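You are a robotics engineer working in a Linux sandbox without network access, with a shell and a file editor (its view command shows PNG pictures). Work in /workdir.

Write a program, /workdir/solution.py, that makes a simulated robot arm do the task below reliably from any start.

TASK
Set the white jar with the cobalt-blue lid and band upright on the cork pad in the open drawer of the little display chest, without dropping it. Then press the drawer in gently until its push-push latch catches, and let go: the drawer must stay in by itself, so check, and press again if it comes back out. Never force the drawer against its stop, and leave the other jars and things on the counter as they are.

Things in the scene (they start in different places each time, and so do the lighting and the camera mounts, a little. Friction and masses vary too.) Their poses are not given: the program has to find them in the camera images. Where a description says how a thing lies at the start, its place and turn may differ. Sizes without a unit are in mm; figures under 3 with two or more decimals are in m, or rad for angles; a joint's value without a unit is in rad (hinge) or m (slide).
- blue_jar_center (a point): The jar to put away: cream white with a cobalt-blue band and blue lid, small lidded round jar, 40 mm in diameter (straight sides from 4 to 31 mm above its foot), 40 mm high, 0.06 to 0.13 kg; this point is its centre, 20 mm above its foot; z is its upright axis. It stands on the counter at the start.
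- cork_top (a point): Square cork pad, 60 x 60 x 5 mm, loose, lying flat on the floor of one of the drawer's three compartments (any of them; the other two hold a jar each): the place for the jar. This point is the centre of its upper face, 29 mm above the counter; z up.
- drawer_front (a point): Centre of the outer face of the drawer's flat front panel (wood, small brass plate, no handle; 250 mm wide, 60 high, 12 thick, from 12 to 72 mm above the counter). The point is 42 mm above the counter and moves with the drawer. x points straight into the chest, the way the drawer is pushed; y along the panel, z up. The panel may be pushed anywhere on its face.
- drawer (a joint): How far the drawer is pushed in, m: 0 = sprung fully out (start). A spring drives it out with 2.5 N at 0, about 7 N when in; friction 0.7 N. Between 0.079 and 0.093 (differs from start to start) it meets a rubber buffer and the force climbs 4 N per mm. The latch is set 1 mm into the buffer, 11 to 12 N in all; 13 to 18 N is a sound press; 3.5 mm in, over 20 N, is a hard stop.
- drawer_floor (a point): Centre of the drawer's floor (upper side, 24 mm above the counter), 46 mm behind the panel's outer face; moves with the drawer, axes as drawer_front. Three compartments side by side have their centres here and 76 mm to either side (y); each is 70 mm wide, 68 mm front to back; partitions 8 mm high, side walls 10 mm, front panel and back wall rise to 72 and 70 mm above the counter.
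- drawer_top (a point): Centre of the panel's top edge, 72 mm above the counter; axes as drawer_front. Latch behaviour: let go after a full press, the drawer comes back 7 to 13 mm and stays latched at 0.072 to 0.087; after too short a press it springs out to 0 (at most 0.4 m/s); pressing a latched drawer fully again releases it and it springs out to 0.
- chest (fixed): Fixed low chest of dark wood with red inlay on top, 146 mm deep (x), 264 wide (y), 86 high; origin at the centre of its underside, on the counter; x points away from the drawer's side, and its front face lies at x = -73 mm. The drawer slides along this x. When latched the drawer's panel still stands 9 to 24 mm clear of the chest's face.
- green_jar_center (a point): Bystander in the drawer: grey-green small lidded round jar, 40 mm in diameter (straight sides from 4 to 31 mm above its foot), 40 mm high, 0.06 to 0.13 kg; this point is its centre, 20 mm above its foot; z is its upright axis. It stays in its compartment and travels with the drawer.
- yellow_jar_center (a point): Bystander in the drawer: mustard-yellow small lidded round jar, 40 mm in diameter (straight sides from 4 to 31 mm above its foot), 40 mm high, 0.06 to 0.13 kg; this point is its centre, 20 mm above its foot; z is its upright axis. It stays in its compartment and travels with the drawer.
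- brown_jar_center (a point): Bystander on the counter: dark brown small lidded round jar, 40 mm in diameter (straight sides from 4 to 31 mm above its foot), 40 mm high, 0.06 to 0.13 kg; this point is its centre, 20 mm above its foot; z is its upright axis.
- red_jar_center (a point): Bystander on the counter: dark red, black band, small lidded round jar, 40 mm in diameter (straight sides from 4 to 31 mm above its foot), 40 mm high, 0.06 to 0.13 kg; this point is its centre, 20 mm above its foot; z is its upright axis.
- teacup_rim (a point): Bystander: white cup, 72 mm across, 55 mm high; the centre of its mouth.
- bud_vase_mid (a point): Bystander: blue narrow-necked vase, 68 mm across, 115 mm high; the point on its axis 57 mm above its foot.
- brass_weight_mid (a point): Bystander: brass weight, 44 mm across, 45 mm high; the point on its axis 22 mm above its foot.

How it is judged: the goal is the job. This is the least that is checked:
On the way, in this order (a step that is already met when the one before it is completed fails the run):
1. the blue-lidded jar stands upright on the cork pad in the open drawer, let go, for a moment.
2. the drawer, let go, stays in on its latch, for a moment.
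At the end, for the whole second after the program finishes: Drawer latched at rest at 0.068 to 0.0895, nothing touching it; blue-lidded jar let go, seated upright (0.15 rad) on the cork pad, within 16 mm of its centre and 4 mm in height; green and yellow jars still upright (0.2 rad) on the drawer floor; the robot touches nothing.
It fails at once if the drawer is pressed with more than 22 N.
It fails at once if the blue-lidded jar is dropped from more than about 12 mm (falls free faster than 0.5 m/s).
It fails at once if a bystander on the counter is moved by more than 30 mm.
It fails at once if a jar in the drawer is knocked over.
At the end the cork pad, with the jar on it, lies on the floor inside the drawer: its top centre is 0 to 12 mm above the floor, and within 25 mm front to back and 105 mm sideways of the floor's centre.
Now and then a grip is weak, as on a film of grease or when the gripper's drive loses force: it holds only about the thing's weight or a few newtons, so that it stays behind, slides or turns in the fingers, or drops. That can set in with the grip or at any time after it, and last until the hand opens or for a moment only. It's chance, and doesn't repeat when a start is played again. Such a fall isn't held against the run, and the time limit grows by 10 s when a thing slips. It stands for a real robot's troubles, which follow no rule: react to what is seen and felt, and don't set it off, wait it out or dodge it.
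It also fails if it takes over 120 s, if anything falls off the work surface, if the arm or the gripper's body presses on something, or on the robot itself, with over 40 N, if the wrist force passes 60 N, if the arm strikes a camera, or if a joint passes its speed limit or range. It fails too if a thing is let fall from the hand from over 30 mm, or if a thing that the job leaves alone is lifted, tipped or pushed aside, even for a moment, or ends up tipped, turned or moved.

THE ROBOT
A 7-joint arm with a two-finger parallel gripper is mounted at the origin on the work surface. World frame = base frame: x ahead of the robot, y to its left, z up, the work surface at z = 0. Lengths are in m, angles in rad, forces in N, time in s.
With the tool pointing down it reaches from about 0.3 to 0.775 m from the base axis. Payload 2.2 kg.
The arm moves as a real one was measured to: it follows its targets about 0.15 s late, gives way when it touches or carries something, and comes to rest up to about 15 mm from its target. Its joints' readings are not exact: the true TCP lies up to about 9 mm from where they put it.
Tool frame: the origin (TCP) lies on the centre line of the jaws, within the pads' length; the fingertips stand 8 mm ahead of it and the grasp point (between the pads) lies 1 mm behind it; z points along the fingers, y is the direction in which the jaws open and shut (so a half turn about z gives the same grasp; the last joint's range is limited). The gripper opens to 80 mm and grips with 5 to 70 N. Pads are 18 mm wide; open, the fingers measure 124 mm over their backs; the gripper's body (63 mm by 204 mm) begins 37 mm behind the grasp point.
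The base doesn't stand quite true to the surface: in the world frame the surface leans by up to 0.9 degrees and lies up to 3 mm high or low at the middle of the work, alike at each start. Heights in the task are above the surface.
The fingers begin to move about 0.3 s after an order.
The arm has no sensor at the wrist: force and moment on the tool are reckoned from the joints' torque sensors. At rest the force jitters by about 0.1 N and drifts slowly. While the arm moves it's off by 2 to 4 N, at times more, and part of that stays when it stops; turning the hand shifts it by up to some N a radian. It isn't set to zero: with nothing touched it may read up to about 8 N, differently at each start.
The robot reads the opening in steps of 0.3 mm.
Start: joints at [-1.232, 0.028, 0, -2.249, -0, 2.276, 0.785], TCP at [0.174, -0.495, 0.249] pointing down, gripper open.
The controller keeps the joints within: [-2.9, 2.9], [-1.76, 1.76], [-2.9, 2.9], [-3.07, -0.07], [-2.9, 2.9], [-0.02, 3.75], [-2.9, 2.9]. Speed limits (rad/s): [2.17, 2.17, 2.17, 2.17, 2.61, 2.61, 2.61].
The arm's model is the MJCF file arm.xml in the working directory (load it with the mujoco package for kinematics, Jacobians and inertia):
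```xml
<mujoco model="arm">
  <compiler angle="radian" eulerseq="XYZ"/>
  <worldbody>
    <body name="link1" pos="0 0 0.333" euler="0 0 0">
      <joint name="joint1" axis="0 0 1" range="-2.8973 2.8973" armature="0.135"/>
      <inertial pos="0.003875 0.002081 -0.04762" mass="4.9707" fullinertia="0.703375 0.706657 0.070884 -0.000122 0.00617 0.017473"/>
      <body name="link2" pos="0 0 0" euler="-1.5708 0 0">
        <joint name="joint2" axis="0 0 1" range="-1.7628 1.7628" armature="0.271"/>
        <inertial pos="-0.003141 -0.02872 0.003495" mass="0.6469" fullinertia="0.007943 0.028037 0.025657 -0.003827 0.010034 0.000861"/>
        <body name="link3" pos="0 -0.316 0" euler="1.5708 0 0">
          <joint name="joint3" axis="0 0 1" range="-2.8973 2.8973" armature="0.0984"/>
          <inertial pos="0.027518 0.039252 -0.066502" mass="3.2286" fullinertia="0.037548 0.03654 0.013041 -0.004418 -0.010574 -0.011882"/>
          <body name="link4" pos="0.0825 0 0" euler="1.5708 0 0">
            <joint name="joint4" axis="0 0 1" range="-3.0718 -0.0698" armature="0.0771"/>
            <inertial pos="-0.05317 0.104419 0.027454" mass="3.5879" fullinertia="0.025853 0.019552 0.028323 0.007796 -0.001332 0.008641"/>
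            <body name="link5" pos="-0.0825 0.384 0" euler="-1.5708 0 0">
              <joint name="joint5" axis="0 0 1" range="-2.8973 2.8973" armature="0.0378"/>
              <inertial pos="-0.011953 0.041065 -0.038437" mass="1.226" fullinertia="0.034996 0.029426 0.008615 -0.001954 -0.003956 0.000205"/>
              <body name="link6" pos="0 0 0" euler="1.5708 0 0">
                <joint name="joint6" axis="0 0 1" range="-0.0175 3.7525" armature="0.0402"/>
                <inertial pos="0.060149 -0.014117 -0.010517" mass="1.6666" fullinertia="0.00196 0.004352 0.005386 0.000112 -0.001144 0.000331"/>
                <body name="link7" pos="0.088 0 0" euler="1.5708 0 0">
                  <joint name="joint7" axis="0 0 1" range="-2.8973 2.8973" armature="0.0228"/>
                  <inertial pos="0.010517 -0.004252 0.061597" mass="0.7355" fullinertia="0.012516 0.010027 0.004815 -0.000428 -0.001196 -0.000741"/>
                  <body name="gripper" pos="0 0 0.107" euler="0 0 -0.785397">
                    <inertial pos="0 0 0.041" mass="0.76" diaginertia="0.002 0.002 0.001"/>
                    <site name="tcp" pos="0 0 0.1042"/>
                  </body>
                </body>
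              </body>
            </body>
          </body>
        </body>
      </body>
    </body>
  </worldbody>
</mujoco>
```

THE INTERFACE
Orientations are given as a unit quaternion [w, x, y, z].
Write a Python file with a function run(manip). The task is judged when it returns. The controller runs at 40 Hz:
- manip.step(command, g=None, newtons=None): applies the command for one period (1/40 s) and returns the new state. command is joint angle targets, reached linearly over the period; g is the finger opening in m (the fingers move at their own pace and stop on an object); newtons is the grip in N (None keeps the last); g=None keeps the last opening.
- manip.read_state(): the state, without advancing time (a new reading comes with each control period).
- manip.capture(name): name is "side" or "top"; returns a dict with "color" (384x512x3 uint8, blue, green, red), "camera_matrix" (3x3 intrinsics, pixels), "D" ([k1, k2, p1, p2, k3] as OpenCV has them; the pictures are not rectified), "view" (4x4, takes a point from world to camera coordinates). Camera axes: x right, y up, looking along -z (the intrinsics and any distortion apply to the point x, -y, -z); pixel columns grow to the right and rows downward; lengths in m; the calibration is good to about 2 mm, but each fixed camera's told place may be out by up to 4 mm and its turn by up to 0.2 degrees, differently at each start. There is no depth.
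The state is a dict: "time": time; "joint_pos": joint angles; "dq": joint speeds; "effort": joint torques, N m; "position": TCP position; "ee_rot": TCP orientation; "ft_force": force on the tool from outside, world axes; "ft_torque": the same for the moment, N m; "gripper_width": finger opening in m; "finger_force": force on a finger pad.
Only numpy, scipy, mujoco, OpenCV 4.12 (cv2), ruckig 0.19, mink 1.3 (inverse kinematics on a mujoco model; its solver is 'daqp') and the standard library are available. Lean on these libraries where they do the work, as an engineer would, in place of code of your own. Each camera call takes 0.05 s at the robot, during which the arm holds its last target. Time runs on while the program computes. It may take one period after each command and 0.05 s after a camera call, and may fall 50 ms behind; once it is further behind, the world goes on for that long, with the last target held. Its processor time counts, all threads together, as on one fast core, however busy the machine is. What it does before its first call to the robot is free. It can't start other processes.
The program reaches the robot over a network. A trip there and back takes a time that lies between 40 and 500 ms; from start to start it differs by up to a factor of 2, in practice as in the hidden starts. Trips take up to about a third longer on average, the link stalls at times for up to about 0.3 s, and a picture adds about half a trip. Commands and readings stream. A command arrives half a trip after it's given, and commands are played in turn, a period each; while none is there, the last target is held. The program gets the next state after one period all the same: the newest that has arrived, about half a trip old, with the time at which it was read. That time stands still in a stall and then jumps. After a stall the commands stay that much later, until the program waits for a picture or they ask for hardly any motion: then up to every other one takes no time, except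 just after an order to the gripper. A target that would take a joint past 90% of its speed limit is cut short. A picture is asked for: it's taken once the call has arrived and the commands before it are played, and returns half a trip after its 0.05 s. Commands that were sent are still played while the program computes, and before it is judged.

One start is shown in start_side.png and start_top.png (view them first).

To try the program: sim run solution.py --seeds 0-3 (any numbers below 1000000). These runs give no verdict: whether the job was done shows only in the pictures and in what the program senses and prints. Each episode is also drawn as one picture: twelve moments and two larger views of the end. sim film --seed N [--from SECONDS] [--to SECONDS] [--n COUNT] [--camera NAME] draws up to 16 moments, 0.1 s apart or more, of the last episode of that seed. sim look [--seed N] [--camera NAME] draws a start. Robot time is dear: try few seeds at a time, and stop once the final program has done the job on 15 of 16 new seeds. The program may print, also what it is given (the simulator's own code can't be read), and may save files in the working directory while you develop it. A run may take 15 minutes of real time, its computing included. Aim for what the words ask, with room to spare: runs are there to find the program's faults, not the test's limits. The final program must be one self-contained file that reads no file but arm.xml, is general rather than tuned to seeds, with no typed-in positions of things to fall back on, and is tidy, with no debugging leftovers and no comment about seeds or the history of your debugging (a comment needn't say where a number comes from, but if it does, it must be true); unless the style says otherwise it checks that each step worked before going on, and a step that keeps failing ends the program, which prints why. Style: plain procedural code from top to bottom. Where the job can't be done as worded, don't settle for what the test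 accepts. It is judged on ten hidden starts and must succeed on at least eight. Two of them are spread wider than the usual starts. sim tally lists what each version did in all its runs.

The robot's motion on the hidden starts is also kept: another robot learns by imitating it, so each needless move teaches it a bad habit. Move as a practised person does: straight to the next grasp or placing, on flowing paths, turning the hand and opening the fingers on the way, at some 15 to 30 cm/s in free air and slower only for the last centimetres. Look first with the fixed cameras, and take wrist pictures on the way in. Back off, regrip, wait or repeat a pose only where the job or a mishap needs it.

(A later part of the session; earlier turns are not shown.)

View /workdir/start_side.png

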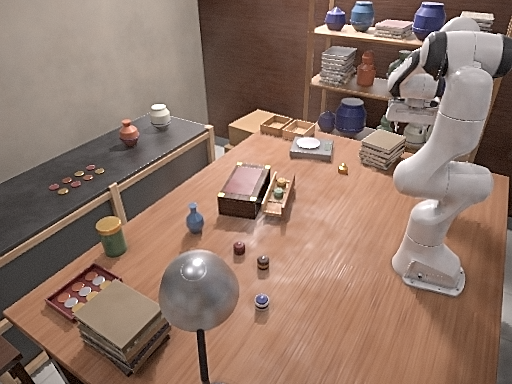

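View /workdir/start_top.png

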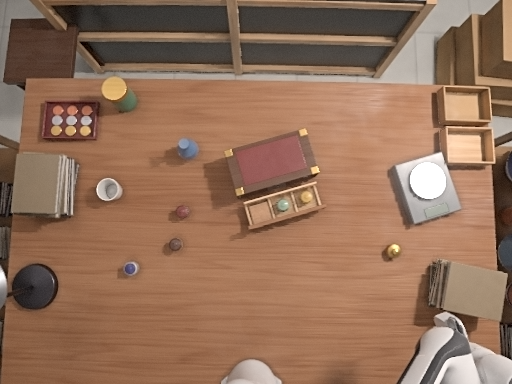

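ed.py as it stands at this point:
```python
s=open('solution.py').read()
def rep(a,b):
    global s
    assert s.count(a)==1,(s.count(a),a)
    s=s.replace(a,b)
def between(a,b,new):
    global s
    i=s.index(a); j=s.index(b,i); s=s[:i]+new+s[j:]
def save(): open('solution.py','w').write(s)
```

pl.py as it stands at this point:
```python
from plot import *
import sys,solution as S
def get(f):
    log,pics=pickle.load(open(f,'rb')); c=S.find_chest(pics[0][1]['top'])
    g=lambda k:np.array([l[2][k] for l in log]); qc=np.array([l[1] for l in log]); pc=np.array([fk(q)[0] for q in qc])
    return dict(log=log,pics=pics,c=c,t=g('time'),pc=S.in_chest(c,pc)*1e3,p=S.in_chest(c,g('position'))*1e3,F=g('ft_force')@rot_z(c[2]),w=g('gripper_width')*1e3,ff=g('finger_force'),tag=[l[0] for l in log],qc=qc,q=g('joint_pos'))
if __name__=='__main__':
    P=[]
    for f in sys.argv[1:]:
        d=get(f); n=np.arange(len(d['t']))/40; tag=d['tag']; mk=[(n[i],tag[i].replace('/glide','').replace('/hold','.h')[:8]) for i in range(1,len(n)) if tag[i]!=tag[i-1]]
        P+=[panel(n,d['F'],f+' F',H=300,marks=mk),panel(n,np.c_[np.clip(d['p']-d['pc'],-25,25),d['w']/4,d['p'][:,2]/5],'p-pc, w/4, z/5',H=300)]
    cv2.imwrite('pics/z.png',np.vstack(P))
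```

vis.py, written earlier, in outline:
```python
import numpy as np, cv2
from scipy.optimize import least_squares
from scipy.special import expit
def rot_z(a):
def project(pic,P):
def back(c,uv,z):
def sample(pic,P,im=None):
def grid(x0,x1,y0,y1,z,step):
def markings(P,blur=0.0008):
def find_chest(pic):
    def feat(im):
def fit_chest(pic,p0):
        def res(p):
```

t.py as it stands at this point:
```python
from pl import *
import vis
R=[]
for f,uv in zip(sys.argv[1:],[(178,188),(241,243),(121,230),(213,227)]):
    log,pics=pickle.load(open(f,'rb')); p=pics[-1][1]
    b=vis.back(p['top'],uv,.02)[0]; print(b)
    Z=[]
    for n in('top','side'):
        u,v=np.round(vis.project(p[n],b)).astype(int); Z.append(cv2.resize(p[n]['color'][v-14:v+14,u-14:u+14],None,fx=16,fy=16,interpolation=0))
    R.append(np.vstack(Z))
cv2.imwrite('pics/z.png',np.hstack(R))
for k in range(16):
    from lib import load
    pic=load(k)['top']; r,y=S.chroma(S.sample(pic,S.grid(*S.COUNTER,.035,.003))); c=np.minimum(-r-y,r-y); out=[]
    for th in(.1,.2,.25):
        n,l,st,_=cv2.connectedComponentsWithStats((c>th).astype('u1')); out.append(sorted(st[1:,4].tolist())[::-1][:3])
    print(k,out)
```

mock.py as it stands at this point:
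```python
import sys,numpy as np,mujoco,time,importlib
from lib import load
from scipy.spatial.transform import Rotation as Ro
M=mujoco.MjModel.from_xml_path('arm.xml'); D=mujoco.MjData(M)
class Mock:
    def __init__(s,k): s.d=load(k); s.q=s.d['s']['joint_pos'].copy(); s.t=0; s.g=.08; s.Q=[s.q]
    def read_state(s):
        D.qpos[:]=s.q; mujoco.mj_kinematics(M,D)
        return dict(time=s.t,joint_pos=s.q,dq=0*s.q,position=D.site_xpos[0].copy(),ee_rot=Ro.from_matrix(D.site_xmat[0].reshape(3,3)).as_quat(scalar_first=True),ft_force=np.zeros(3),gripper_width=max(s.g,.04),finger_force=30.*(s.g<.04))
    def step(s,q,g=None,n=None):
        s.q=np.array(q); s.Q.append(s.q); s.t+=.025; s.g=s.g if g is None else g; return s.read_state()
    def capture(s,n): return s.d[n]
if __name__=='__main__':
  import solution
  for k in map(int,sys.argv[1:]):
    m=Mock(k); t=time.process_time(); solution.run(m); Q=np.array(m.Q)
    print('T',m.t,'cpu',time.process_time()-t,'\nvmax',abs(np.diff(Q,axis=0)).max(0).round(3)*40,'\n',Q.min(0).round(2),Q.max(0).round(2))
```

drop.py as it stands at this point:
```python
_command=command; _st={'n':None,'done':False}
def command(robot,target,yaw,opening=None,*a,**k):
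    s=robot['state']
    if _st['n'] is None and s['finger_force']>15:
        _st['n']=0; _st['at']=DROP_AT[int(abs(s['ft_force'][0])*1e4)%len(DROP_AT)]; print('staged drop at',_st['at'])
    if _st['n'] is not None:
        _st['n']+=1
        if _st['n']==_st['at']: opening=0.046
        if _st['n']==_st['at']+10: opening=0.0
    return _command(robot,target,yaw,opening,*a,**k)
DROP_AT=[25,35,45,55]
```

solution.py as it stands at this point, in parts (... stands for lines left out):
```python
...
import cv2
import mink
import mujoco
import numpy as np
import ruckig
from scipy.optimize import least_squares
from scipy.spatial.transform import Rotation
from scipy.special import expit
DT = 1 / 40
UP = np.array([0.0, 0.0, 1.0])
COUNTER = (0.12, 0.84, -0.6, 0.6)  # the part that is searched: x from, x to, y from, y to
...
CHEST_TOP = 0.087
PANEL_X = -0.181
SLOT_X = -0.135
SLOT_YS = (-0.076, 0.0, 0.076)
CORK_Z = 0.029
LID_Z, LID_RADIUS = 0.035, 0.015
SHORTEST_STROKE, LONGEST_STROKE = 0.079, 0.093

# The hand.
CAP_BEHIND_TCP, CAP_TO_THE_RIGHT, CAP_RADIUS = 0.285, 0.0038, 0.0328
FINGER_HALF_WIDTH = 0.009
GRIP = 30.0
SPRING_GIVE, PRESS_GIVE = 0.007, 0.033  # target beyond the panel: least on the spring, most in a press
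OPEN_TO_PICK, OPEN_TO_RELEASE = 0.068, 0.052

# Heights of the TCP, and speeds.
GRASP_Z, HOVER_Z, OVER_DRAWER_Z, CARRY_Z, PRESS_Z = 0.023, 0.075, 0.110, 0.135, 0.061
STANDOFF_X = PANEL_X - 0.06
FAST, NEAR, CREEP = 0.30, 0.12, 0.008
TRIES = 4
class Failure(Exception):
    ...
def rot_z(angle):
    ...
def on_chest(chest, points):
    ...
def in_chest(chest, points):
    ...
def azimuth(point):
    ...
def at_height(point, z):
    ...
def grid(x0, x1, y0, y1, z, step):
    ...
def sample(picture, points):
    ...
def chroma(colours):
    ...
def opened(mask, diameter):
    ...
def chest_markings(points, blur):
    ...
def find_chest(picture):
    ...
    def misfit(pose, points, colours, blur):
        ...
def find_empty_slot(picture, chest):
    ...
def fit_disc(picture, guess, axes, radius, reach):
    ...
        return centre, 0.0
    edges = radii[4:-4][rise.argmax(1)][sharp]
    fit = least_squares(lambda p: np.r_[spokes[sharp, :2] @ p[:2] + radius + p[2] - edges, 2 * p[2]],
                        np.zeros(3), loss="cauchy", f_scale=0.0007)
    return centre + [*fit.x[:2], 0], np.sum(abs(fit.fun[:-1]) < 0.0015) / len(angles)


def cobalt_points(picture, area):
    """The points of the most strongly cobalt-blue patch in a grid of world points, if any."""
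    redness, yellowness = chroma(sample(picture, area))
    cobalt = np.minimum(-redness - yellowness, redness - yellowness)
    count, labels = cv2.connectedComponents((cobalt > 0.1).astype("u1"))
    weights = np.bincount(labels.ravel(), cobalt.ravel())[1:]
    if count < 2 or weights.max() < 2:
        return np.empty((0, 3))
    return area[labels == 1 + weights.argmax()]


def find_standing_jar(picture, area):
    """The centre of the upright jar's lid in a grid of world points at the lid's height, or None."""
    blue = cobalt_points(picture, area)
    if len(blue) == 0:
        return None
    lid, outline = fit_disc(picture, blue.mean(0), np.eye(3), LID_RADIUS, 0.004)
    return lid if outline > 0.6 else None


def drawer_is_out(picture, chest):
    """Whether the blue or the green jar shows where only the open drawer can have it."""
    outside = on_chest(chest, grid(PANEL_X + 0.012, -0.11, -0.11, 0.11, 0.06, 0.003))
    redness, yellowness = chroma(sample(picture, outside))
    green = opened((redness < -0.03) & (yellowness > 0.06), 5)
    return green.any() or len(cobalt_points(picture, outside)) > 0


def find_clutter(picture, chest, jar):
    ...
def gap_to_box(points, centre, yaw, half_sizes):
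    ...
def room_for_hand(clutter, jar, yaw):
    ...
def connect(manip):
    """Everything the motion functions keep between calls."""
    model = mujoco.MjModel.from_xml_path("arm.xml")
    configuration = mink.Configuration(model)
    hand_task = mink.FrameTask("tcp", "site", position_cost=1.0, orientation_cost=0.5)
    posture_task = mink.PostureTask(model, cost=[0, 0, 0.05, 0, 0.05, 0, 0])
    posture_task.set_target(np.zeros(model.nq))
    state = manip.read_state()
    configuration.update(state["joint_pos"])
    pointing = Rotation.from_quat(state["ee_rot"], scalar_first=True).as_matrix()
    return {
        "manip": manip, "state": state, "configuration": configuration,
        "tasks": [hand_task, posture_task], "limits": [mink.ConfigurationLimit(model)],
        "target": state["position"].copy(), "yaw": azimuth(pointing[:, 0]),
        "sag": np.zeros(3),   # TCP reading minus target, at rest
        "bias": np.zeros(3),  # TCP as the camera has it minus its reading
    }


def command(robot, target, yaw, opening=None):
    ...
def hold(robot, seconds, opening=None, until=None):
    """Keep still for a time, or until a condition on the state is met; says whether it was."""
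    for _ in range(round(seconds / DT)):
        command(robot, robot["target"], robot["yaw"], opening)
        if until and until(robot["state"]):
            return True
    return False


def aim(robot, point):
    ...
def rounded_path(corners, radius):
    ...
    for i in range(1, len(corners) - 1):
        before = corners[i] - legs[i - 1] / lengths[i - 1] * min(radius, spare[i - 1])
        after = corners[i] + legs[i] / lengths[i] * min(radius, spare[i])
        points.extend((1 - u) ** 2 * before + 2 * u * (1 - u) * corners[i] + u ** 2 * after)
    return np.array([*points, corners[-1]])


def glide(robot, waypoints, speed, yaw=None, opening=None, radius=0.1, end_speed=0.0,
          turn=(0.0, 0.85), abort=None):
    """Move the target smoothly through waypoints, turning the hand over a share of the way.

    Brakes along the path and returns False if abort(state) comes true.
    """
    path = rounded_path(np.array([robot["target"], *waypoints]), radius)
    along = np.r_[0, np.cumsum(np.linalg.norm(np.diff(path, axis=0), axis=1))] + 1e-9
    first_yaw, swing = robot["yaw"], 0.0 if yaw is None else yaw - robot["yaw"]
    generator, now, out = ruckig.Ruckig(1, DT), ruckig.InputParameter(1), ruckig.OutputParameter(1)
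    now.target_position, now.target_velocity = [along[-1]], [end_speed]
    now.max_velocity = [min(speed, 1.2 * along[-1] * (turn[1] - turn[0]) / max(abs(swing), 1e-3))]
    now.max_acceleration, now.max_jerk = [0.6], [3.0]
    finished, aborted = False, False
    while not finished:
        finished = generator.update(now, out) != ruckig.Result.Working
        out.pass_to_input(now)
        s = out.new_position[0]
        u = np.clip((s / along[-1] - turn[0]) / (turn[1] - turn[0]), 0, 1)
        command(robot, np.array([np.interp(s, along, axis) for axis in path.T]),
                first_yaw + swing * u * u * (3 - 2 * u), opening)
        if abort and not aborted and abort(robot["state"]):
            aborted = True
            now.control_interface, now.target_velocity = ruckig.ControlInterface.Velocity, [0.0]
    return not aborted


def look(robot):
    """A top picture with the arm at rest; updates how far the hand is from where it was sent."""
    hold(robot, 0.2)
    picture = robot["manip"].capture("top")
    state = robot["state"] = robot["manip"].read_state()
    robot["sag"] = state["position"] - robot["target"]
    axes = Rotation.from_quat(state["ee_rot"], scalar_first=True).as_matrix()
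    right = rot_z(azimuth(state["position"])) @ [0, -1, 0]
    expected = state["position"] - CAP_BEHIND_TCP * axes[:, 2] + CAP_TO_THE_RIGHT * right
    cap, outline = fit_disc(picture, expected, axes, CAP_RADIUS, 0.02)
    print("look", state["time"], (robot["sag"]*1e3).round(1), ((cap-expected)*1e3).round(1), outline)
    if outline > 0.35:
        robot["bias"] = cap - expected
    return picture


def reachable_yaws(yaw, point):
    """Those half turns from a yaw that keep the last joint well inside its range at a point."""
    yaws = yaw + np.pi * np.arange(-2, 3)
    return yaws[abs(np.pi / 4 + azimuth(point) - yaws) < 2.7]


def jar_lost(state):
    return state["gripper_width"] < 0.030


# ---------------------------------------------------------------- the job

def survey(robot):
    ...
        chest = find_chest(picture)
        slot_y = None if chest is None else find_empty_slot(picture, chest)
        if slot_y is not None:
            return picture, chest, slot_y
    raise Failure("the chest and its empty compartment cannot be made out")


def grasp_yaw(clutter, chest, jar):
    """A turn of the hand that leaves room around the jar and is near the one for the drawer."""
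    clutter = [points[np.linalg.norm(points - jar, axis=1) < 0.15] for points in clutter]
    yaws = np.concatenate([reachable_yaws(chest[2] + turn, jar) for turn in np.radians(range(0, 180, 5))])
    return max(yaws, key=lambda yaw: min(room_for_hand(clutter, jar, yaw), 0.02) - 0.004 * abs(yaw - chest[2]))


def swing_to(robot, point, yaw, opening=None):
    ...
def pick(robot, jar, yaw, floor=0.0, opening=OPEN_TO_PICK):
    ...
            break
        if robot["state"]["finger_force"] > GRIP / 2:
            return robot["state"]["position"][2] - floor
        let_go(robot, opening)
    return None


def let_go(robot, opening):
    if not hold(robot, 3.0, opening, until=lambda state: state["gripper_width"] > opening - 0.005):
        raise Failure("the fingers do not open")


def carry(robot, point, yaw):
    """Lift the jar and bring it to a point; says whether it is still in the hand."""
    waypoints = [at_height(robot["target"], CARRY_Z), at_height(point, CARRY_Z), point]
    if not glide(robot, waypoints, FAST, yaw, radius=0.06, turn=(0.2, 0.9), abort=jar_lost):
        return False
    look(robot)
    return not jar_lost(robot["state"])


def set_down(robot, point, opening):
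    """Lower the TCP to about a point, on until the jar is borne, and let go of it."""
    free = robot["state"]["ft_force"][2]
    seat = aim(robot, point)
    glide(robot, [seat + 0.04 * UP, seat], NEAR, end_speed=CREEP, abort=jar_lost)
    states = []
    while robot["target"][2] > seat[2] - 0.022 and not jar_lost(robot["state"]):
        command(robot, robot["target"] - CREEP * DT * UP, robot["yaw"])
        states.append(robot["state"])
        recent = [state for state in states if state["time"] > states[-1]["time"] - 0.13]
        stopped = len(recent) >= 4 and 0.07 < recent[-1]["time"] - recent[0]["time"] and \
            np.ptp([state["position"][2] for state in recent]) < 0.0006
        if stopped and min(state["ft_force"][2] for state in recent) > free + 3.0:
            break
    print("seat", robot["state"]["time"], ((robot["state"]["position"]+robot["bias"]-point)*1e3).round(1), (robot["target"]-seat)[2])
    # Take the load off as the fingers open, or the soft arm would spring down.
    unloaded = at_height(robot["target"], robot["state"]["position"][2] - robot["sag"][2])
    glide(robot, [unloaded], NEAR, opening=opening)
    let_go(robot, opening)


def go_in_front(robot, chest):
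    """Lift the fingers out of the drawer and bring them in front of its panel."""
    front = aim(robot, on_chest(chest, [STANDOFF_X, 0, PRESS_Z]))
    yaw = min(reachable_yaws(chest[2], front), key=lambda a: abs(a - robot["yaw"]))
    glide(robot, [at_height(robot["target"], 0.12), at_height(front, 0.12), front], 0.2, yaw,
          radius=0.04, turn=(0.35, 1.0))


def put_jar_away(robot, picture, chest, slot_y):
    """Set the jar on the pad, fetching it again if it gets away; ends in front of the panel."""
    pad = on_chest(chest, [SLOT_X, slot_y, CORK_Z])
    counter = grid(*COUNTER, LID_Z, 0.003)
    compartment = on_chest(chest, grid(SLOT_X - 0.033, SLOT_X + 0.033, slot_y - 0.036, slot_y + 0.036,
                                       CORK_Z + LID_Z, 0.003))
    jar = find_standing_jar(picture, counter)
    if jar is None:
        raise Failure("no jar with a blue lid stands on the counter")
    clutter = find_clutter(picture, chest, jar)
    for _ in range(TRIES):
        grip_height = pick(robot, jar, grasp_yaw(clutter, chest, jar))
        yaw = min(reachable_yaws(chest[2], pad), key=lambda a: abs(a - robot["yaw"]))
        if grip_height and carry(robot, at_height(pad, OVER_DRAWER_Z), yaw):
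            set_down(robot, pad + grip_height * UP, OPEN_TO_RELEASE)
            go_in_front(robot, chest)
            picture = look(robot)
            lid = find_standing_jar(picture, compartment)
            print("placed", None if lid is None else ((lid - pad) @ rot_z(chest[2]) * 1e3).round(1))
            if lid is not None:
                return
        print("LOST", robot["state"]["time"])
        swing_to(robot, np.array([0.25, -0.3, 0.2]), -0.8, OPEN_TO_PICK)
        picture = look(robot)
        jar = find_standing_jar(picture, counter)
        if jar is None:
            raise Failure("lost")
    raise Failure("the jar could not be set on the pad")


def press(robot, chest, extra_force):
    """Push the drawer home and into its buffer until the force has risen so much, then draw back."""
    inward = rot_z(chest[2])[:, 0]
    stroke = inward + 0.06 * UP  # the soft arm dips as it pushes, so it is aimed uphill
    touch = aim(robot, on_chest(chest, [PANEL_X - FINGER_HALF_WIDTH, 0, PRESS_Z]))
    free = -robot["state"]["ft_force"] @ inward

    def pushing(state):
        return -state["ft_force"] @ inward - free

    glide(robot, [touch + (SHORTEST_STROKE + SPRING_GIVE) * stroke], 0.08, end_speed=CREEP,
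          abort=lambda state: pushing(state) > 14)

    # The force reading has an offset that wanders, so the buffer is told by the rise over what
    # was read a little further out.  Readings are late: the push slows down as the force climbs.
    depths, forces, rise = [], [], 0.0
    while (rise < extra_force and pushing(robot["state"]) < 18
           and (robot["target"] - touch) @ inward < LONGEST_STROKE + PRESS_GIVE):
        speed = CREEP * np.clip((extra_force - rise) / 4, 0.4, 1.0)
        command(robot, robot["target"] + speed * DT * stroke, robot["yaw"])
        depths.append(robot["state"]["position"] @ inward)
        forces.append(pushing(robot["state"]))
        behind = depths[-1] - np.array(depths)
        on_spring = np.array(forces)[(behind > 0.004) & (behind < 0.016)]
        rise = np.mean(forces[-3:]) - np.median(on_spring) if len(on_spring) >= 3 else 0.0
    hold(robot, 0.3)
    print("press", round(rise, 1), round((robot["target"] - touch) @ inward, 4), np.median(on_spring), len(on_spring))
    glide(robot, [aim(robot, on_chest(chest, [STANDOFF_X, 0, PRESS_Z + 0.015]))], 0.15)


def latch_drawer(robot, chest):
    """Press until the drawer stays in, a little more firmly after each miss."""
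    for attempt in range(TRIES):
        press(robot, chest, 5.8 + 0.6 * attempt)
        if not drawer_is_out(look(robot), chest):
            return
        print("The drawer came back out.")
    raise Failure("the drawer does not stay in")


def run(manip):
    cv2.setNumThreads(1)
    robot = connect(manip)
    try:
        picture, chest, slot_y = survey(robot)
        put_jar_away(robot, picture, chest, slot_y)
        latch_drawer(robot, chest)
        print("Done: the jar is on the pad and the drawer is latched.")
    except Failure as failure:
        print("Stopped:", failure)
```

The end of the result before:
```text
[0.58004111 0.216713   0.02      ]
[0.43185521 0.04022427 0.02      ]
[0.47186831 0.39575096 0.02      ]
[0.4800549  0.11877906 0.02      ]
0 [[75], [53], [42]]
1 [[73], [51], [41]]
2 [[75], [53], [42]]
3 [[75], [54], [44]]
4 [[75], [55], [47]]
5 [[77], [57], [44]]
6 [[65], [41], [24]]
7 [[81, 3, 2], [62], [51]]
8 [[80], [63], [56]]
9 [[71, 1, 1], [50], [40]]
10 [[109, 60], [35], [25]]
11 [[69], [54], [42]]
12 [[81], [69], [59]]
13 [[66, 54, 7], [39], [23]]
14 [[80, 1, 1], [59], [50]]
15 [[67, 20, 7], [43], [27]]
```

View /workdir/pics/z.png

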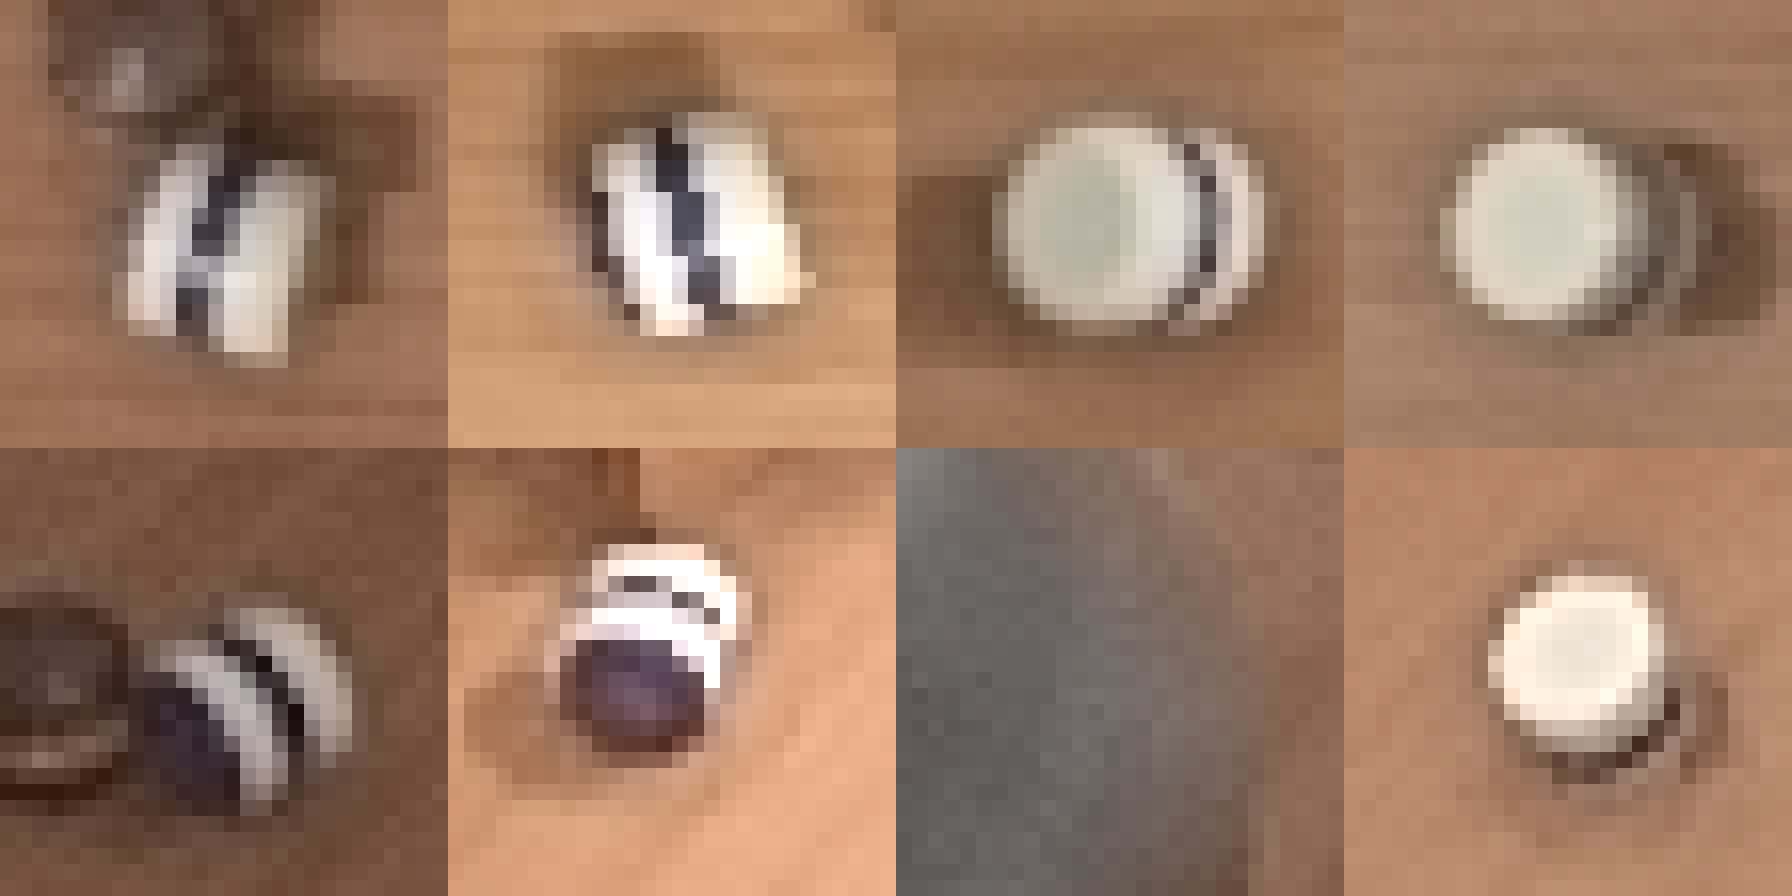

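```bash
cd /workdir; python - <<'E'
from ed import *
between('def cobalt_points','def find_standing_jar','''def cobalt_points(picture, area):
    """The points of the largest cobalt-blue patch in a grid of world points, if there is one."""
    redness, yellowness = chroma(sample(picture, area))
    cobalt = np.minimum(-redness - yellowness, redness - yellowness) > 0.18
    _, labels = cv2.connectedComponents(cobalt.astype("u1"))
    sizes = np.bincount(labels.ravel())[1:]
    if sizes.max(initial=0) < 10:
        return np.empty((0, 3))
    return area[labels == 1 + sizes.argmax()]


''')
rep('LID_RADIUS, 0.004)','LID_RADIUS, 0.006)')
rep('def drawer_is_out','''def jar_surface():
    """Points on the jar about its centre, their normals, and which are blue rather than white."""
    corners = np.array([(0, 0), (17, 0), (20, 4), (20, 31), (15, 35), (12, 38), (0, 40)]) / 1000
    along = np.linspace(0, len(corners) - 1, 150)
    radius, height = (np.interp(along, range(len(corners)), values)[:, None] for values in corners.T)
    angle = np.linspace(0, 2 * np.pi, 100, endpoint=False)
    points = np.stack([radius * np.cos(angle), radius * np.sin(angle), height - 0.02 + 0 * angle], -1)
    normals = np.cross(np.gradient(points, axis=1), np.gradient(points, axis=0))
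    blue = ((height > 0.016) & (height < 0.023)) | (height > 0.0345)
    return points.reshape(-1, 3), normals.reshape(-1, 3), np.repeat(blue.ravel(), len(angle))


def match_jar(picture, guess, axes):
    """For each direction of the jar's axis, how well it fits the picture near a guess, and where."""
    sight = np.linalg.inv(picture["view"])[:3, 3] - guess
    frame = Rotation.align_vectors([sight], [UP])[0].as_matrix()
    cell, size = 0.0015, 45
    area = guess + grid(-0.048, 0.048, -0.048, 0.048, 0, cell) @ frame.T
    colours = sample(picture, area)
    seen = cv2.merge([np.log(colours[..., 0] + 30), sum(chroma(colours))])
    white, blue, wood = np.array([(0.6, -0.4), (-0.3, -0.5), (0.0, 0.0)])
    points, normals, is_blue = jar_surface()
    scores, centres = [], []
    for axis in axes:
        turn = frame.T @ Rotation.align_vectors([axis], [UP])[0].as_matrix()
        facing = normals @ turn[2] > 0
        i, j = np.round(points[facing] @ turn[:2].T / cell).astype(int).T + size // 2
        template = np.tile(wood, (size, size, 1)).astype("f4")
        template[i, j] = np.where(is_blue[facing, None], blue, white)
        match = cv2.matchTemplate(seen, cv2.GaussianBlur(template, (0, 0), 1.0), cv2.TM_CCOEFF_NORMED)
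        _, score, _, (j, i) = cv2.minMaxLoc(match)
        found = area[i + size // 2, j + size // 2]
        scores.append(score)
        centres.append(found + sight * (guess[2] - found[2]) / sight[2])
    return np.array(scores), np.array(centres)


def find_fallen_jar(top, side, first_top, first_jar, chest):
    """The centre and axis (foot to lid) of the jar however it has come to rest, or None."""
    area = grid(*COUNTER, 0.03, 0.003)
    now, before = sample(top, area), sample(first_top, area)
    changed = (sum(chroma(before)) - sum(chroma(now)) > 0.12) & (now[..., 0] > 1.15 * before[..., 0])
    changed |= np.linalg.norm(area - first_jar, axis=-1) < 0.025
    white = changed & (abs(sum(chroma(now))) < 0.3)
    patches = opened(cv2.morphologyEx(white.astype("u1"), cv2.MORPH_CLOSE, np.ones((5, 5))), 5)
    count, labels, stats, _ = cv2.connectedComponentsWithStats(patches)
    jar_sized = [k for k in range(1, count) if 35 < stats[k, cv2.CC_STAT_AREA] < 330]

    # It may stand, lie on its side, or lean upside down on its lid.
    leans = [(0, 0)] + [(90, a) for a in range(0, 360, 10)] + [(180, 0)] + [(162, a) for a in range(0, 360, 45)]
    axes = Rotation.from_euler("yz", leans, degrees=True).apply(UP)
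    best_score, best = 0.6, None
    for k in sorted(jar_sized, key=lambda k: abs(stats[k, cv2.CC_STAT_AREA] - 150))[:4]:
        guess = area[labels == k].mean(0)
        scores, centres = match_jar(top, at_height(guess, floor_under(chest, guess) + 0.02), axes)
        if scores.max() > best_score:
            best_score, best = scores.max(), (scores, centres)
    if best is None:
        return None
    scores, centres = best
    side_scores, _ = match_jar(side, centres[scores.argmax()], axes)
    print("fallen", scores.max(), axes[scores.argmax()].round(2), side_scores.max(), axes[side_scores.argmax()].round(2), [(leans[i], round(scores[i], 3), round(side_scores[i], 3)) for i in np.argsort(-scores)[:6]])
    if side_scores.max() > 0.65:
        scores = scores + 0.5 * side_scores
    return centres[scores.argmax()], axes[scores.argmax()]


def drawer_is_out''')
rep('def grid(','''def floor_under(chest, point):
    """The height of what a thing at a point rests on: the drawer's pad, the chest or the counter."""
    x, y, _ = in_chest(chest, point)
    if abs(y) > 0.132 or not PANEL_X < x < 0.073:
        return 0.0
    return CORK_Z if x < -0.073 else CHEST_TOP


def grid(''')
save()
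E
cat > t.py <<'E'
from pl import *
import vis,time
R=[]
for f in sys.argv[1:]:
    log,pics=pickle.load(open(f,'rb')); p=pics[-1][1]; p0=pics[0][1]['top']; c=S.find_chest(p0); j=S.find_standing_jar(p0,S.grid(*S.COUNTER,.035,.003))
    t=time.process_time(); print(S.find_standing_jar(p['top'],S.grid(*S.COUNTER,.035,.003)),S.find_fallen_jar(p['top'],p['side'],p0,j,c),time.process_time()-t)
    print(' first:',S.find_fallen_jar(p0,pics[0][1]['side'],p0,j,c),j)
E
python t.py logs/{2007141,2005016,2004866,2005155}.pkl | sed 's/np.float64//g'
```

```text
fallen 0.7811998128890991 [ 0.22  0.22 -0.95] 0.8520264625549316 [0.17 0.98 0.  ] [((162, 45), (0.781), (0.677)), ((162, 90), (0.769), (0.638)), ((180, 0), (0.765), (0.651)), ((162, 0), (0.764), (0.677)), ((162, 135), (0.762), (0.627)), ((90, 260), (0.735), (0.581))]
None (array([0.5744018 , 0.22064922, 0.02      ]), array([1.73648178e-01, 9.84807753e-01, 5.55111512e-17])) 0.9494339990000003
fallen 0.7714747190475464 [ 0.22  0.22 -0.95] 0.6391364336013794 [ 0.22 -0.22 -0.95] [((162, 45), (0.771), (0.595)), ((162, 90), (0.764), (0.585)), ((162, 0), (0.748), (0.614)), ((180, 0), (0.746), (0.625)), ((162, 135), (0.744), (0.571)), ((162, 315), (0.72), (0.639))]
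 first: (array([0.56577581, 0.30410049, 0.02      ]), array([ 0.21850801,  0.21850801, -0.95105652])) [0.56459564 0.30015509 0.035     ]
fallen 0.8170284628868103 [-0.34  0.94  0.  ] 0.7350597381591797 [-0.17  0.98  0.  ] [((90, 110), (0.817), (0.717)), ((90, 100), (0.808), (0.735)), ((162, 45), (0.745), (0.637)), ((162, 90), (0.741), (0.638)), ((180, 0), (0.741), (0.61)), ((162, 0), (0.735), (0.595))]
None (array([0.43190343, 0.03802878, 0.02      ]), array([-3.42020143e-01,  9.39692621e-01,  1.94289029e-16])) 0.8785947699999999
fallen 0.7872786521911621 [ 0.22  0.22 -0.95] 0.49287208914756775 [-0. -1.  0.] [((162, 45), (0.787), (0.309)), ((162, 90), (0.78), (0.289)), ((180, 0), (0.777), (0.347)), ((162, 135), (0.762), (0.303)), ((162, 0), (0.758), (0.335)), ((162, 180), (0.733), (0.328))]
 first: (array([0.49653175, 0.34211485, 0.02      ]), array([ 0.21850801,  0.21850801, -0.95105652])) [0.49515765 0.33871081 0.035     ]
fallen 0.9216940402984619 [-0.   -0.31 -0.95] 0.41541191935539246 [-0.   -0.31 -0.95] [((162, 270), (0.922), (0.415)), ((180, 0), (0.918), (0.415)), ((162, 315), (0.903), (0.413)), ((162, 225), (0.887), (0.411)), ((162, 0), (0.881), (0.415)), ((162, 45), (0.87), (0.411))]
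None (array([0.47323538, 0.39313211, 0.02      ]), array([-5.55111512e-17, -3.09016994e-01, -9.51056516e-01])) 0.912515151
fallen 0.7541319131851196 [ 0.    0.31 -0.95] 0.3877047896385193 [-0.22  0.22 -0.95] [((162, 90), (0.754), (0.375)), ((162, 45), (0.749), (0.338)), ((90, 80), (0.748), (0.245)), ((90, 70), (0.747), (0.213)), ((162, 135), (0.746), (0.388)), ((180, 0), (0.744), (0.357))]
 first: (array([0.43471107, 0.44696169, 0.02      ]), array([ 5.55111512e-17,  3.09016994e-01, -9.51056516e-01])) [0.43450144 0.44499563 0.035     ]
fallen 0.8638485074043274 [ 0.  0. -1.] 0.8287387490272522 [-0.   -0.31 -0.95] [((180, 0), (0.864), (0.808)), ((162, 90), (0.858), (0.704)), ((162, 45), (0.851), (0.759)), ((162, 135), (0.839), (0.71)), ((162, 0), (0.834), (0.785)), ((162, 225), (0.831), (0.82))]
None (array([0.48053226, 0.1245    , 0.02      ]), array([ 1.2246468e-16,  0.0000000e+00, -1.0000000e+00])) 1.184558323
 first: None [0.44368727 0.31913902 0.035     ]
```

```bash
cd /workdir; python - <<'E'
from ed import *
between('    seen = cv2.merge([np.log(colours','    points, normals, is_blue','''    warmth, light = sum(chroma(colours)), np.log(colours[..., 1] + 30)
    unlike_wood = np.clip((np.median(warmth) - warmth) / 0.3, 0, 1)
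    light -= np.median(light)
    seen = cv2.merge([np.where(light > 0, light, light * unlike_wood), 0.25 * unlike_wood])  # no shadows
    white, blue, wood = np.array([(0.45, 0.25), (-0.45, 0.25), (0.0, 0.0)])
''')
rep('(0, 0), 1.0), cv2.TM_CCOEFF_NORMED)','(0, 0), 0.8), cv2.TM_CCOEFF_NORMED)')
save()
E
python t.py logs/{2007141,2005016,2004866,2005155}.pkl | sed 's/np.float64//g'
```

```text
fallen 0.7209258079528809 [0.17 0.98 0.  ] 0.9048824310302734 [0.17 0.98 0.  ] [((90, 80), (0.721), (0.905)), ((90, 70), (0.711), (0.876)), ((90, 260), (0.677), (0.46)), ((90, 90), (0.63), (0.859)), ((162, 0), (0.626), (0.506)), ((162, 45), (0.624), (0.52))]
None (array([0.57438568, 0.21911809, 0.02      ]), array([1.73648178e-01, 9.84807753e-01, 5.55111512e-17])) 0.8842394929999999
fallen 0.7531973719596863 [0. 0. 1.] 0.7582474946975708 [0. 0. 1.] [((0, 0), (0.753), (0.758)), ((90, 280), (0.378), (0.349)), ((90, 260), (0.375), (0.302)), ((90, 270), (0.37), (0.325)), ((90, 250), (0.366), (0.273)), ((90, 240), (0.344), (0.243))]
 first: (array([0.56573644, 0.30099027, 0.02      ]), array([0., 0., 1.])) [0.56459564 0.30015509 0.035     ]
fallen 0.8367831110954285 [-0.34  0.94  0.  ] 0.8054395914077759 [-0.34  0.94  0.  ] [((90, 110), (0.837), (0.805)), ((90, 100), (0.823), (0.799)), ((90, 120), (0.664), (0.746)), ((90, 90), (0.663), (0.729)), ((90, 290), (0.642), (0.245)), ((90, 280), (0.597), (0.232))]
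None (array([0.43190343, 0.03802878, 0.02      ]), array([-3.42020143e-01,  9.39692621e-01,  1.94289029e-16])) 0.9693094900000001
fallen 0.7856460809707642 [0. 0. 1.] 0.548812210559845 [0. 0. 1.] [((0, 0), (0.786), (0.549)), ((90, 80), (0.352), (0.054)), ((90, 60), (0.35), (0.025)), ((90, 70), (0.347), (0.017)), ((90, 50), (0.346), (0.042)), ((90, 40), (0.344), (0.078))]
 first: (array([0.49651739, 0.34054675, 0.02      ]), array([0., 0., 1.])) [0.49515765 0.33871081 0.035     ]
fallen 0.8947270512580872 [-0.   -0.31 -0.95] 0.28535956144332886 [0. 1. 0.] [((162, 270), (0.895), (0.237)), ((180, 0), (0.885), (0.261)), ((162, 315), (0.878), (0.262)), ((162, 225), (0.867), (0.224)), ((162, 0), (0.845), (0.277)), ((162, 180), (0.838), (0.233))]
None (array([0.47324445, 0.39471686, 0.02      ]), array([-5.55111512e-17, -3.09016994e-01, -9.51056516e-01])) 0.9573352039999996
fallen 0.8477779626846313 [0. 0. 1.] 0.22071674466133118 [-0.22  0.22 -0.95] [((0, 0), (0.848), (-0.012)), ((90, 80), (0.383), (0.155)), ((90, 100), (0.38), (0.192)), ((90, 110), (0.38), (0.199)), ((90, 90), (0.379), (0.173)), ((90, 70), (0.379), (0.131))]
 first: (array([0.43471107, 0.44696169, 0.02      ]), array([0., 0., 1.])) [0.43450144 0.44499563 0.035     ]
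fallen 0.8765115141868591 [ 0.  0. -1.] 0.8433284163475037 [-0.22 -0.22 -0.95] [((180, 0), (0.877), (0.825)), ((162, 90), (0.862), (0.725)), ((162, 45), (0.861), (0.773)), ((162, 270), (0.852), (0.84)), ((162, 135), (0.852), (0.734)), ((162, 0), (0.848), (0.805))]
None (array([0.48053226, 0.1245    , 0.02      ]), array([ 1.2246468e-16,  0.0000000e+00, -1.0000000e+00])) 1.2774961880000006
fallen 0.6938812136650085 [0. 0. 1.] 0.7693720459938049 [0. 0. 1.] [((0, 0), (0.694), (0.769)), ((90, 290), (0.345), (0.241)), ((90, 250), (0.339), (0.231)), ((90, 280), (0.336), (0.259)), ((90, 300), (0.336), (0.258)), ((90, 270), (0.336), (0.25))]
 first: (array([0.44330882, 0.31958824, 0.02      ]), array([0., 0., 1.])) [0.44368727 0.31913902 0.035     ]
```

```bash
cd /workdir; python - <<'E'
from ed import *
rep('best_score, best = 0.6, None','best_score, best = 0.55, None')
rep('''        "sag": np.zeros(3), ''','''        "tilt": 0.0, "home": state["position"].copy(),
        "sag": np.zeros(3), ''')
between('def command(','def hold(','''def command(robot, target, opening=None):
    """Send the hand to a target for one period.  It points down, but for its tilt towards the base."""
    lean = Rotation.from_rotvec(robot["tilt"] * rot_z(azimuth(target))[:, 1]).as_matrix()
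    axes = lean @ rot_z(robot["yaw"]) @ np.diag([1.0, -1.0, -1.0])
    robot["tasks"][0].set_target(mink.SE3.from_rotation_and_translation(mink.SO3.from_matrix(axes), target))
    for _ in range(2):
        velocity = mink.solve_ik(robot["configuration"], robot["tasks"], DT, "daqp", damping=1e-6,
                                 limits=robot["limits"])
        robot["configuration"].integrate_inplace(velocity, DT)
    robot["target"] = target
    robot["state"] = robot["manip"].step(robot["configuration"].q, opening, GRIP)


''')
rep('command(robot, robot["target"], robot["yaw"], opening)','command(robot, robot["target"], opening)')
rep('* UP, robot["yaw"])','* UP)')
rep('* stroke, robot["yaw"])','* stroke)')
between('def glide(','def look(','''def glide(robot, waypoints, speed, yaw=None, tilt=None, opening=None, radius=0.1, end_speed=0.0,
          turn=(0.0, 0.85), abort=None):
    """Move the target smoothly through waypoints, turning the hand over a share of the way.

    Brakes along the path and returns False if abort(state) comes true.
    """
    path = rounded_path(np.array([robot["target"], *waypoints]), radius)
    along = np.r_[0, np.cumsum(np.linalg.norm(np.diff(path, axis=0), axis=1))]
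    length = along[-1] + 1e-6
    angles = np.array([robot["yaw"], robot["tilt"]])
    swing = np.array([angles[0] if yaw is None else yaw, angles[1] if tilt is None else tilt]) - angles
    turning_speed = TURN_RATE * length * (turn[1] - turn[0]) / (abs(swing).max() + 1e-9)

    generator, now, out = ruckig.Ruckig(1, DT), ruckig.InputParameter(1), ruckig.OutputParameter(1)
    now.target_position, now.target_velocity = [length], [end_speed]
    now.max_velocity, now.max_acceleration, now.max_jerk = [min(speed, turning_speed)], [0.6], [3.0]
    finished, aborted = False, False
    while not finished:
        finished = generator.update(now, out) != ruckig.Result.Working
        out.pass_to_input(now)
        covered = out.new_position[0]
        share = np.clip((covered / length - turn[0]) / (turn[1] - turn[0]), 0, 1)
        robot["yaw"], robot["tilt"] = angles + swing * share ** 2 * (3 - 2 * share)
        command(robot, np.array([np.interp(covered, along, axis) for axis in path.T]), opening)
        if abort and not aborted and abort(robot["state"]):
            aborted = True
            now.control_interface, now.target_velocity = ruckig.ControlInterface.Velocity, [0.0]
    return not aborted


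''')
rep('TRIES = 4','TURN_RATE = 1.0\nRIGHTING_TILT = np.radians(65)  # as far as the hand can lean near the counter; the jar rocks the rest\nTRIES = 4')
rep('if outline > 0.35:','if outline > 0.4 and robot["tilt"] == 0:')
rep('''def jar_lost(''','''def nearest_yaw(robot, yaw, point):
    return min(reachable_yaws(yaw, point), key=lambda other: abs(other - robot["yaw"]))


def jar_lost(''')
between('def grasp_yaw','def let_go','''def grasp_yaw(clutter, jar, wanted, turns):
    """The yaw, of some turns (degrees) from the wanted one, that leaves room and turns least."""
    clutter = [points[np.linalg.norm(points - jar, axis=1) < 0.15] for points in clutter]
    yaws = np.concatenate([reachable_yaws(wanted + turn, jar) for turn in np.radians(turns)])
    return max(yaws, key=lambda yaw: min(room_for_hand(clutter, jar, yaw), 0.02) - 0.004 * abs(yaw - wanted))


def free_spot(clutter, jar):
    """A place near the base, and near the jar, with room for the hand to lean outwards."""
    def merit(spot):
        outward = rot_z(azimuth(spot))[:, 0]
        gap = gap_to_box(clutter[0], spot + 0.1 * outward, azimuth(spot), (0.15, 0.105))
        return min(gap, 0.03) - 0.02 * np.linalg.norm(spot - jar)

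    return max((rot_z(angle) @ [reach, 0, 0] for reach in (0.32, 0.36, 0.4)
                for angle in np.arange(-0.8, 1.05, 0.1)), key=merit)


def swing_to(robot, point, yaw, opening):
    """Travel above the things, in an arc around the base, and come down to a point."""
    above = at_height(point, max(point[2], 0.15))
    lift = [at_height(robot["target"], 0.15)] if robot["target"][2] < 0.1 else []
    middle = ([robot["target"], *lift][-1] + above) / 2
    reach = min(np.linalg.norm(robot["target"][:2]), np.linalg.norm(point[:2]))
    middle[:2] *= max(1.0, reach / np.linalg.norm(middle[:2]))
    glide(robot, [*lift, middle, above, point], FAST, yaw, 0.0, opening, radius=0.25,
          turn=(0.2 * len(lift), 0.85))


def pick(robot, jar, yaw, floor):
    """Take hold of the jar; returns the TCP's height above the floor, or None if it is not held."""
    opening = OPEN_IN_DRAWER if floor == CORK_Z else OPEN_TO_PICK
    swing_to(robot, at_height(jar, floor + HOVER_Z), yaw, opening)
    look(robot)
    grasp = aim(robot, at_height(jar, floor + GRASP_Z))
    glide(robot, [grasp + 0.035 * UP, grasp], NEAR)
    for _ in range(TRIES):
        hold(robot, 2.0, 0.0, until=lambda state: state["finger_force"] > GRIP / 2 or jar_lost(state))
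        state = robot["state"]
        print("grasp", state["time"], ((state["position"]+robot["bias"]-at_height(jar,0))*1e3).round(1), state["gripper_width"], state["finger_force"])
        if state["finger_force"] > GRIP / 2 and not jar_lost(state):
            return state["position"][2] - floor
        let_go(robot, opening)
        if jar_lost(state):
            break
    return None


''')
rep('OPEN_TO_PICK, OPEN_TO_RELEASE = 0.068, 0.052','OPEN_TO_PICK, OPEN_IN_DRAWER, OPEN_TO_RELEASE = 0.068, 0.058, 0.052')
between('def carry(','def set_down','''def carry(robot, point, yaw):
    """Lift the jar and bring it to a point; says whether it is still in the hand."""
    waypoints = [at_height(robot["target"], CARRY_Z), at_height(point, CARRY_Z), point]
    return glide(robot, waypoints, FAST, yaw, radius=0.06, turn=(0.2, 0.9), abort=jar_lost)


''')
between('def set_down','    seat = aim','''def set_down(robot, point, opening):
    """Lower the TCP to about a point, on until the jar is borne, and let go; False if it is gone before."""
    look(robot)
    if jar_lost(robot["state"]):
        return False
    if robot["state"]["gripper_width"] < 0.037:  # slid down, and hangs by its shoulder
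        point = point + 0.016 * UP
    free = robot["state"]["ft_force"][2]
''')
rep('''    glide(robot, [unloaded], NEAR, opening=opening)
    let_go(robot, opening)
''','''    glide(robot, [unloaded], NEAR, opening=opening)
    let_go(robot, opening)
    return True
''')
between('def go_in_front','def press(','''def go_in_front(robot, chest):
    """Lift the fingers over the drawer's panel and bring them down in front of it."""
    front = aim(robot, on_chest(chest, [STANDOFF_X, 0, PRESS_Z]))
    waypoints = [at_height(robot["target"], max(robot["target"][2], 0.12)), at_height(front, 0.12), front]
    glide(robot, waypoints, 0.25, nearest_yaw(robot, chest[2], front), radius=0.04)


def place_jar(robot, chest, pad, clutter, jar):
    """Move the standing jar to the pad; says whether it got as far as letting go there."""
    floor = floor_under(chest, jar)
    turns = [0] if floor == CORK_Z else range(0, 180, 5)
    grip_height = pick(robot, jar, grasp_yaw(clutter, jar, chest[2], turns), floor)
    return (grip_height is not None
            and carry(robot, at_height(pad, OVER_DRAWER_Z), nearest_yaw(robot, chest[2], pad))
            and set_down(robot, pad + grip_height * UP, OPEN_TO_RELEASE))


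def turn_jar(robot, chest, clutter, spot, jar, axis):
    """Give a fallen jar a quarter turn at a free spot: from its lid to its side, or on to its foot.

    One that lies where the fingers cannot get across it is only brought to the spot.
    """
    floor = floor_under(chest, jar)
    lying = abs(axis[2]) < 0.5
    if floor == CORK_Z:
        yaw = grasp_yaw(clutter, jar, chest[2], [0])
    elif lying:
        yaw = grasp_yaw(clutter, jar, azimuth(axis), [0, -20, 20, 90])
    else:
        yaw = grasp_yaw(clutter, jar, azimuth(jar), range(0, 180, 5))
    lid_ahead = axis @ rot_z(yaw)[:, 0] if lying else -1.0
    if pick(robot, jar, yaw, floor) is None:
        return
    tilt = RIGHTING_TILT if abs(lid_ahead) > 0.8 else 0.0
    lid_inward = azimuth(spot) + np.pi * (lid_ahead > 0)
    if not carry(robot, at_height(spot, CARRY_Z - 0.01), lid_inward if tilt else nearest_yaw(robot, yaw, spot)):
        return
    glide(robot, [at_height(spot, HOVER_Z)], NEAR, tilt=tilt)
    set_down(robot, at_height(spot, GRASP_Z + 0.004), OPEN_TO_PICK)
    back = robot["target"] + 0.06 * (rot_z(azimuth(spot)) @ [np.sin(tilt), 0, np.cos(tilt)])
    glide(robot, [back, at_height(back, 0.16)], NEAR, tilt=0.0, turn=(0.3, 1.0))


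def search_for_jar(robot, first_picture, first_jar, chest):
    """With the arm out of the way, find where the jar has come to rest: picture, centre, axis."""
    home = robot["home"]
    swing_to(robot, home, nearest_yaw(robot, azimuth(home), home), OPEN_TO_PICK)
    side, earlier = robot["manip"].capture("side"), None
    for _ in range(2 * TRIES):
        picture = robot["manip"].capture("top")
        found = find_fallen_jar(picture, side, first_picture, first_jar, chest)
        if found and earlier and np.linalg.norm(found[0] - earlier[0]) < 0.004:
            return picture, *found
        if found and earlier:
            side = robot["manip"].capture("side")
        earlier = found
    raise Failure("the jar got away and cannot be found at rest")


def put_jar_away(robot, first_picture, chest, slot_y):
    """Set the jar on the pad, fetching it again if it gets away; ends in front of the panel."""
    pad = on_chest(chest, [SLOT_X, slot_y, CORK_Z])
    counter = grid(*COUNTER, LID_Z, 0.003)
    compartment = pad + grid(-0.033, 0.033, -0.036, 0.036, LID_Z, 0.003) @ rot_z(chest[2]).T

    def on_pad(point):
        return point is not None and np.linalg.norm((point - pad)[:2]) < 0.011

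    first_jar = find_standing_jar(first_picture, counter)
    if first_jar is None:
        raise Failure("no jar with a blue lid stands on the counter")
    clutter = first_clutter = find_clutter(first_picture, chest, first_jar)
    jar, axis = first_jar, UP
    for _ in range(TRIES + 1):
        if axis[2] < 0.9:
            turn_jar(robot, chest, clutter, free_spot(first_clutter, jar), jar, axis)
        elif on_pad(jar) or place_jar(robot, chest, pad, clutter, jar):
            go_in_front(robot, chest)
            jar = find_standing_jar(look(robot), compartment)
            print("placed", None if jar is None else ((jar - pad) @ rot_z(chest[2]) * 1e3).round(1))
            if on_pad(jar):
                return
            if jar is not None:
                print("The jar stands off the pad's centre: moving it.")
                continue
        elif robot["target"][2] > HOVER_Z:
            jar = find_standing_jar(look(robot), counter)
            if jar is not None and floor_under(chest, jar) == 0 and np.linalg.norm(jar - first_jar) < 0.015:
                print("The jar stayed behind: taking it again.")
                continue
        print("The jar is not on the pad: looking for it.")
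        picture, jar, axis = search_for_jar(robot, first_picture, first_jar, chest)
        clutter = find_clutter(picture, chest, at_height(jar, LID_Z))
    raise Failure("the jar could not be set on the pad")


''')
save()
E
sed -i 's/def command(robot,target,yaw,opening=None,\*a,\*\*k)/def command(robot,target,opening=None)/; s/_command(robot,target,yaw,opening,\*a,\*\*k)/_command(robot,target,opening)/' drop.py
cat > t2.py <<'E'
from mock import *
import solution as S
m=Mock(11); r=S.connect(m); pic,c,y=S.survey(r); j=S.find_standing_jar(pic,S.grid(*S.COUNTER,.035,.003)); cl=S.find_clutter(pic,c,j)
for ax in ([1,0,0],[-1,0,0],[0,1,0],[0,-1,0],[0,0,-1]):
    n=len(m.Q); t=m.t; sp=S.free_spot(cl,j); S.turn_jar(r,c,cl,sp,np.array([.43,.04,.02]),np.array(ax,float)); S.swing_to(r,r['home'],S.nearest_yaw(r,S.azimuth(r['home']),r['home']),.068); Q=np.array(m.Q[n:])
    print('>',ax,sp.round(2),round(m.t-t,1),abs(np.diff(Q,axis=0)).max(0).round(3)*40,Q.min(0).round(2),Q.max(0).round(2))
for k in range(16):
    pic=load(k)['top']; c=S.find_chest(pic); j=S.find_standing_jar(pic,S.grid(*S.COUNTER,.035,.003)); cl=S.find_clutter(pic,c,j); sp=S.free_spot(cl,j); yaw=S.grasp_yaw(cl,j,c[2],range(0,180,5))
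    print('>',k,sp.round(2),round(S.gap_to_box(cl[0],sp+.1*sp/np.linalg.norm(sp),S.azimuth(sp),(.15,.105)),3),round(np.degrees(yaw)),round(S.room_for_hand(cl,j,yaw),3))
E
python t2.py | grep '>'
```

```text
> [1, 0, 0] [0.22 0.34 0.  ] 22.0 [0.8  1.12 0.   1.28 0.   1.76 1.32] [-1.23 -0.29 -0.   -2.82 -0.    1.37 -2.48] [ 1.    0.9   0.   -1.61 -0.    2.96  1.25]
> [-1, 0, 0] [0.22 0.34 0.  ] 17.8 [0.8  1.12 0.   1.28 0.   1.76 0.88] [-1.23 -0.29 -0.   -2.82 -0.    1.37 -2.5 ] [ 1.    0.9   0.   -1.61 -0.    2.96 -1.88]
> [0, 1, 0] [0.22 0.34 0.  ] 18.9 [0.8  1.12 0.   1.28 0.   1.76 1.12] [-1.23 -0.29 -0.   -2.82 -0.    1.37 -2.48] [ 1.    0.9   0.   -1.61 -0.    2.96 -1.02]
> [0, -1, 0] [0.22 0.34 0.  ] 24.6 [0.8  1.12 0.   1.28 0.   1.76 1.92] [-1.23 -0.29 -0.   -2.82 -0.    1.37 -2.48] [ 1.    0.9   0.   -1.61 -0.    2.96  2.12]
> [0, 0, -1] [0.22 0.34 0.  ] 19.2 [0.8  1.12 0.   1.28 0.   1.76 1.96] [-1.23 -0.29 -0.   -2.82 -0.    1.37 -2.36] [ 1.    0.9   0.   -1.61 -0.    2.96  1.69]
> 0 [0.28 0.29 0.  ] 0.041 -17 0.063
> 1 [0.28 0.29 0.  ] 0.054 15 0.058
> 2 [0.28 0.29 0.  ] 0.046 -2 0.041
> 3 [0.25 0.31 0.  ] 0.067 3 0.111
> 4 [0.22 0.34 0.  ] 0.07 14 0.02
> 5 [0.35 0.19 0.  ] 0.0 -5 0.034
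> 6 [0.28 0.29 0.  ] 0.038 -20 0.024
> 7 [0.19 0.3  0.  ] 0.077 -9 0.094
> 8 [0.39 0.08 0.  ] 0.032 9 0.058
> 9 [0.25 0.31 0.  ] 0.037 -1 0.022
> 10 [0.34 0.11 0.  ] 0.035 -12 0.044
> 11 [0.22 0.34 0.  ] 0.057 34 0.021
> 12 [0.28 0.29 0.  ] 0.036 -11 0.076
> 13 [0.35 0.07 0.  ] 0.031 32 0.021
> 14 [0.22 0.34 0.  ] 0.044 37 0.022
> 15 [0.26 0.18 0.  ] 0.036 -16 0.031
```

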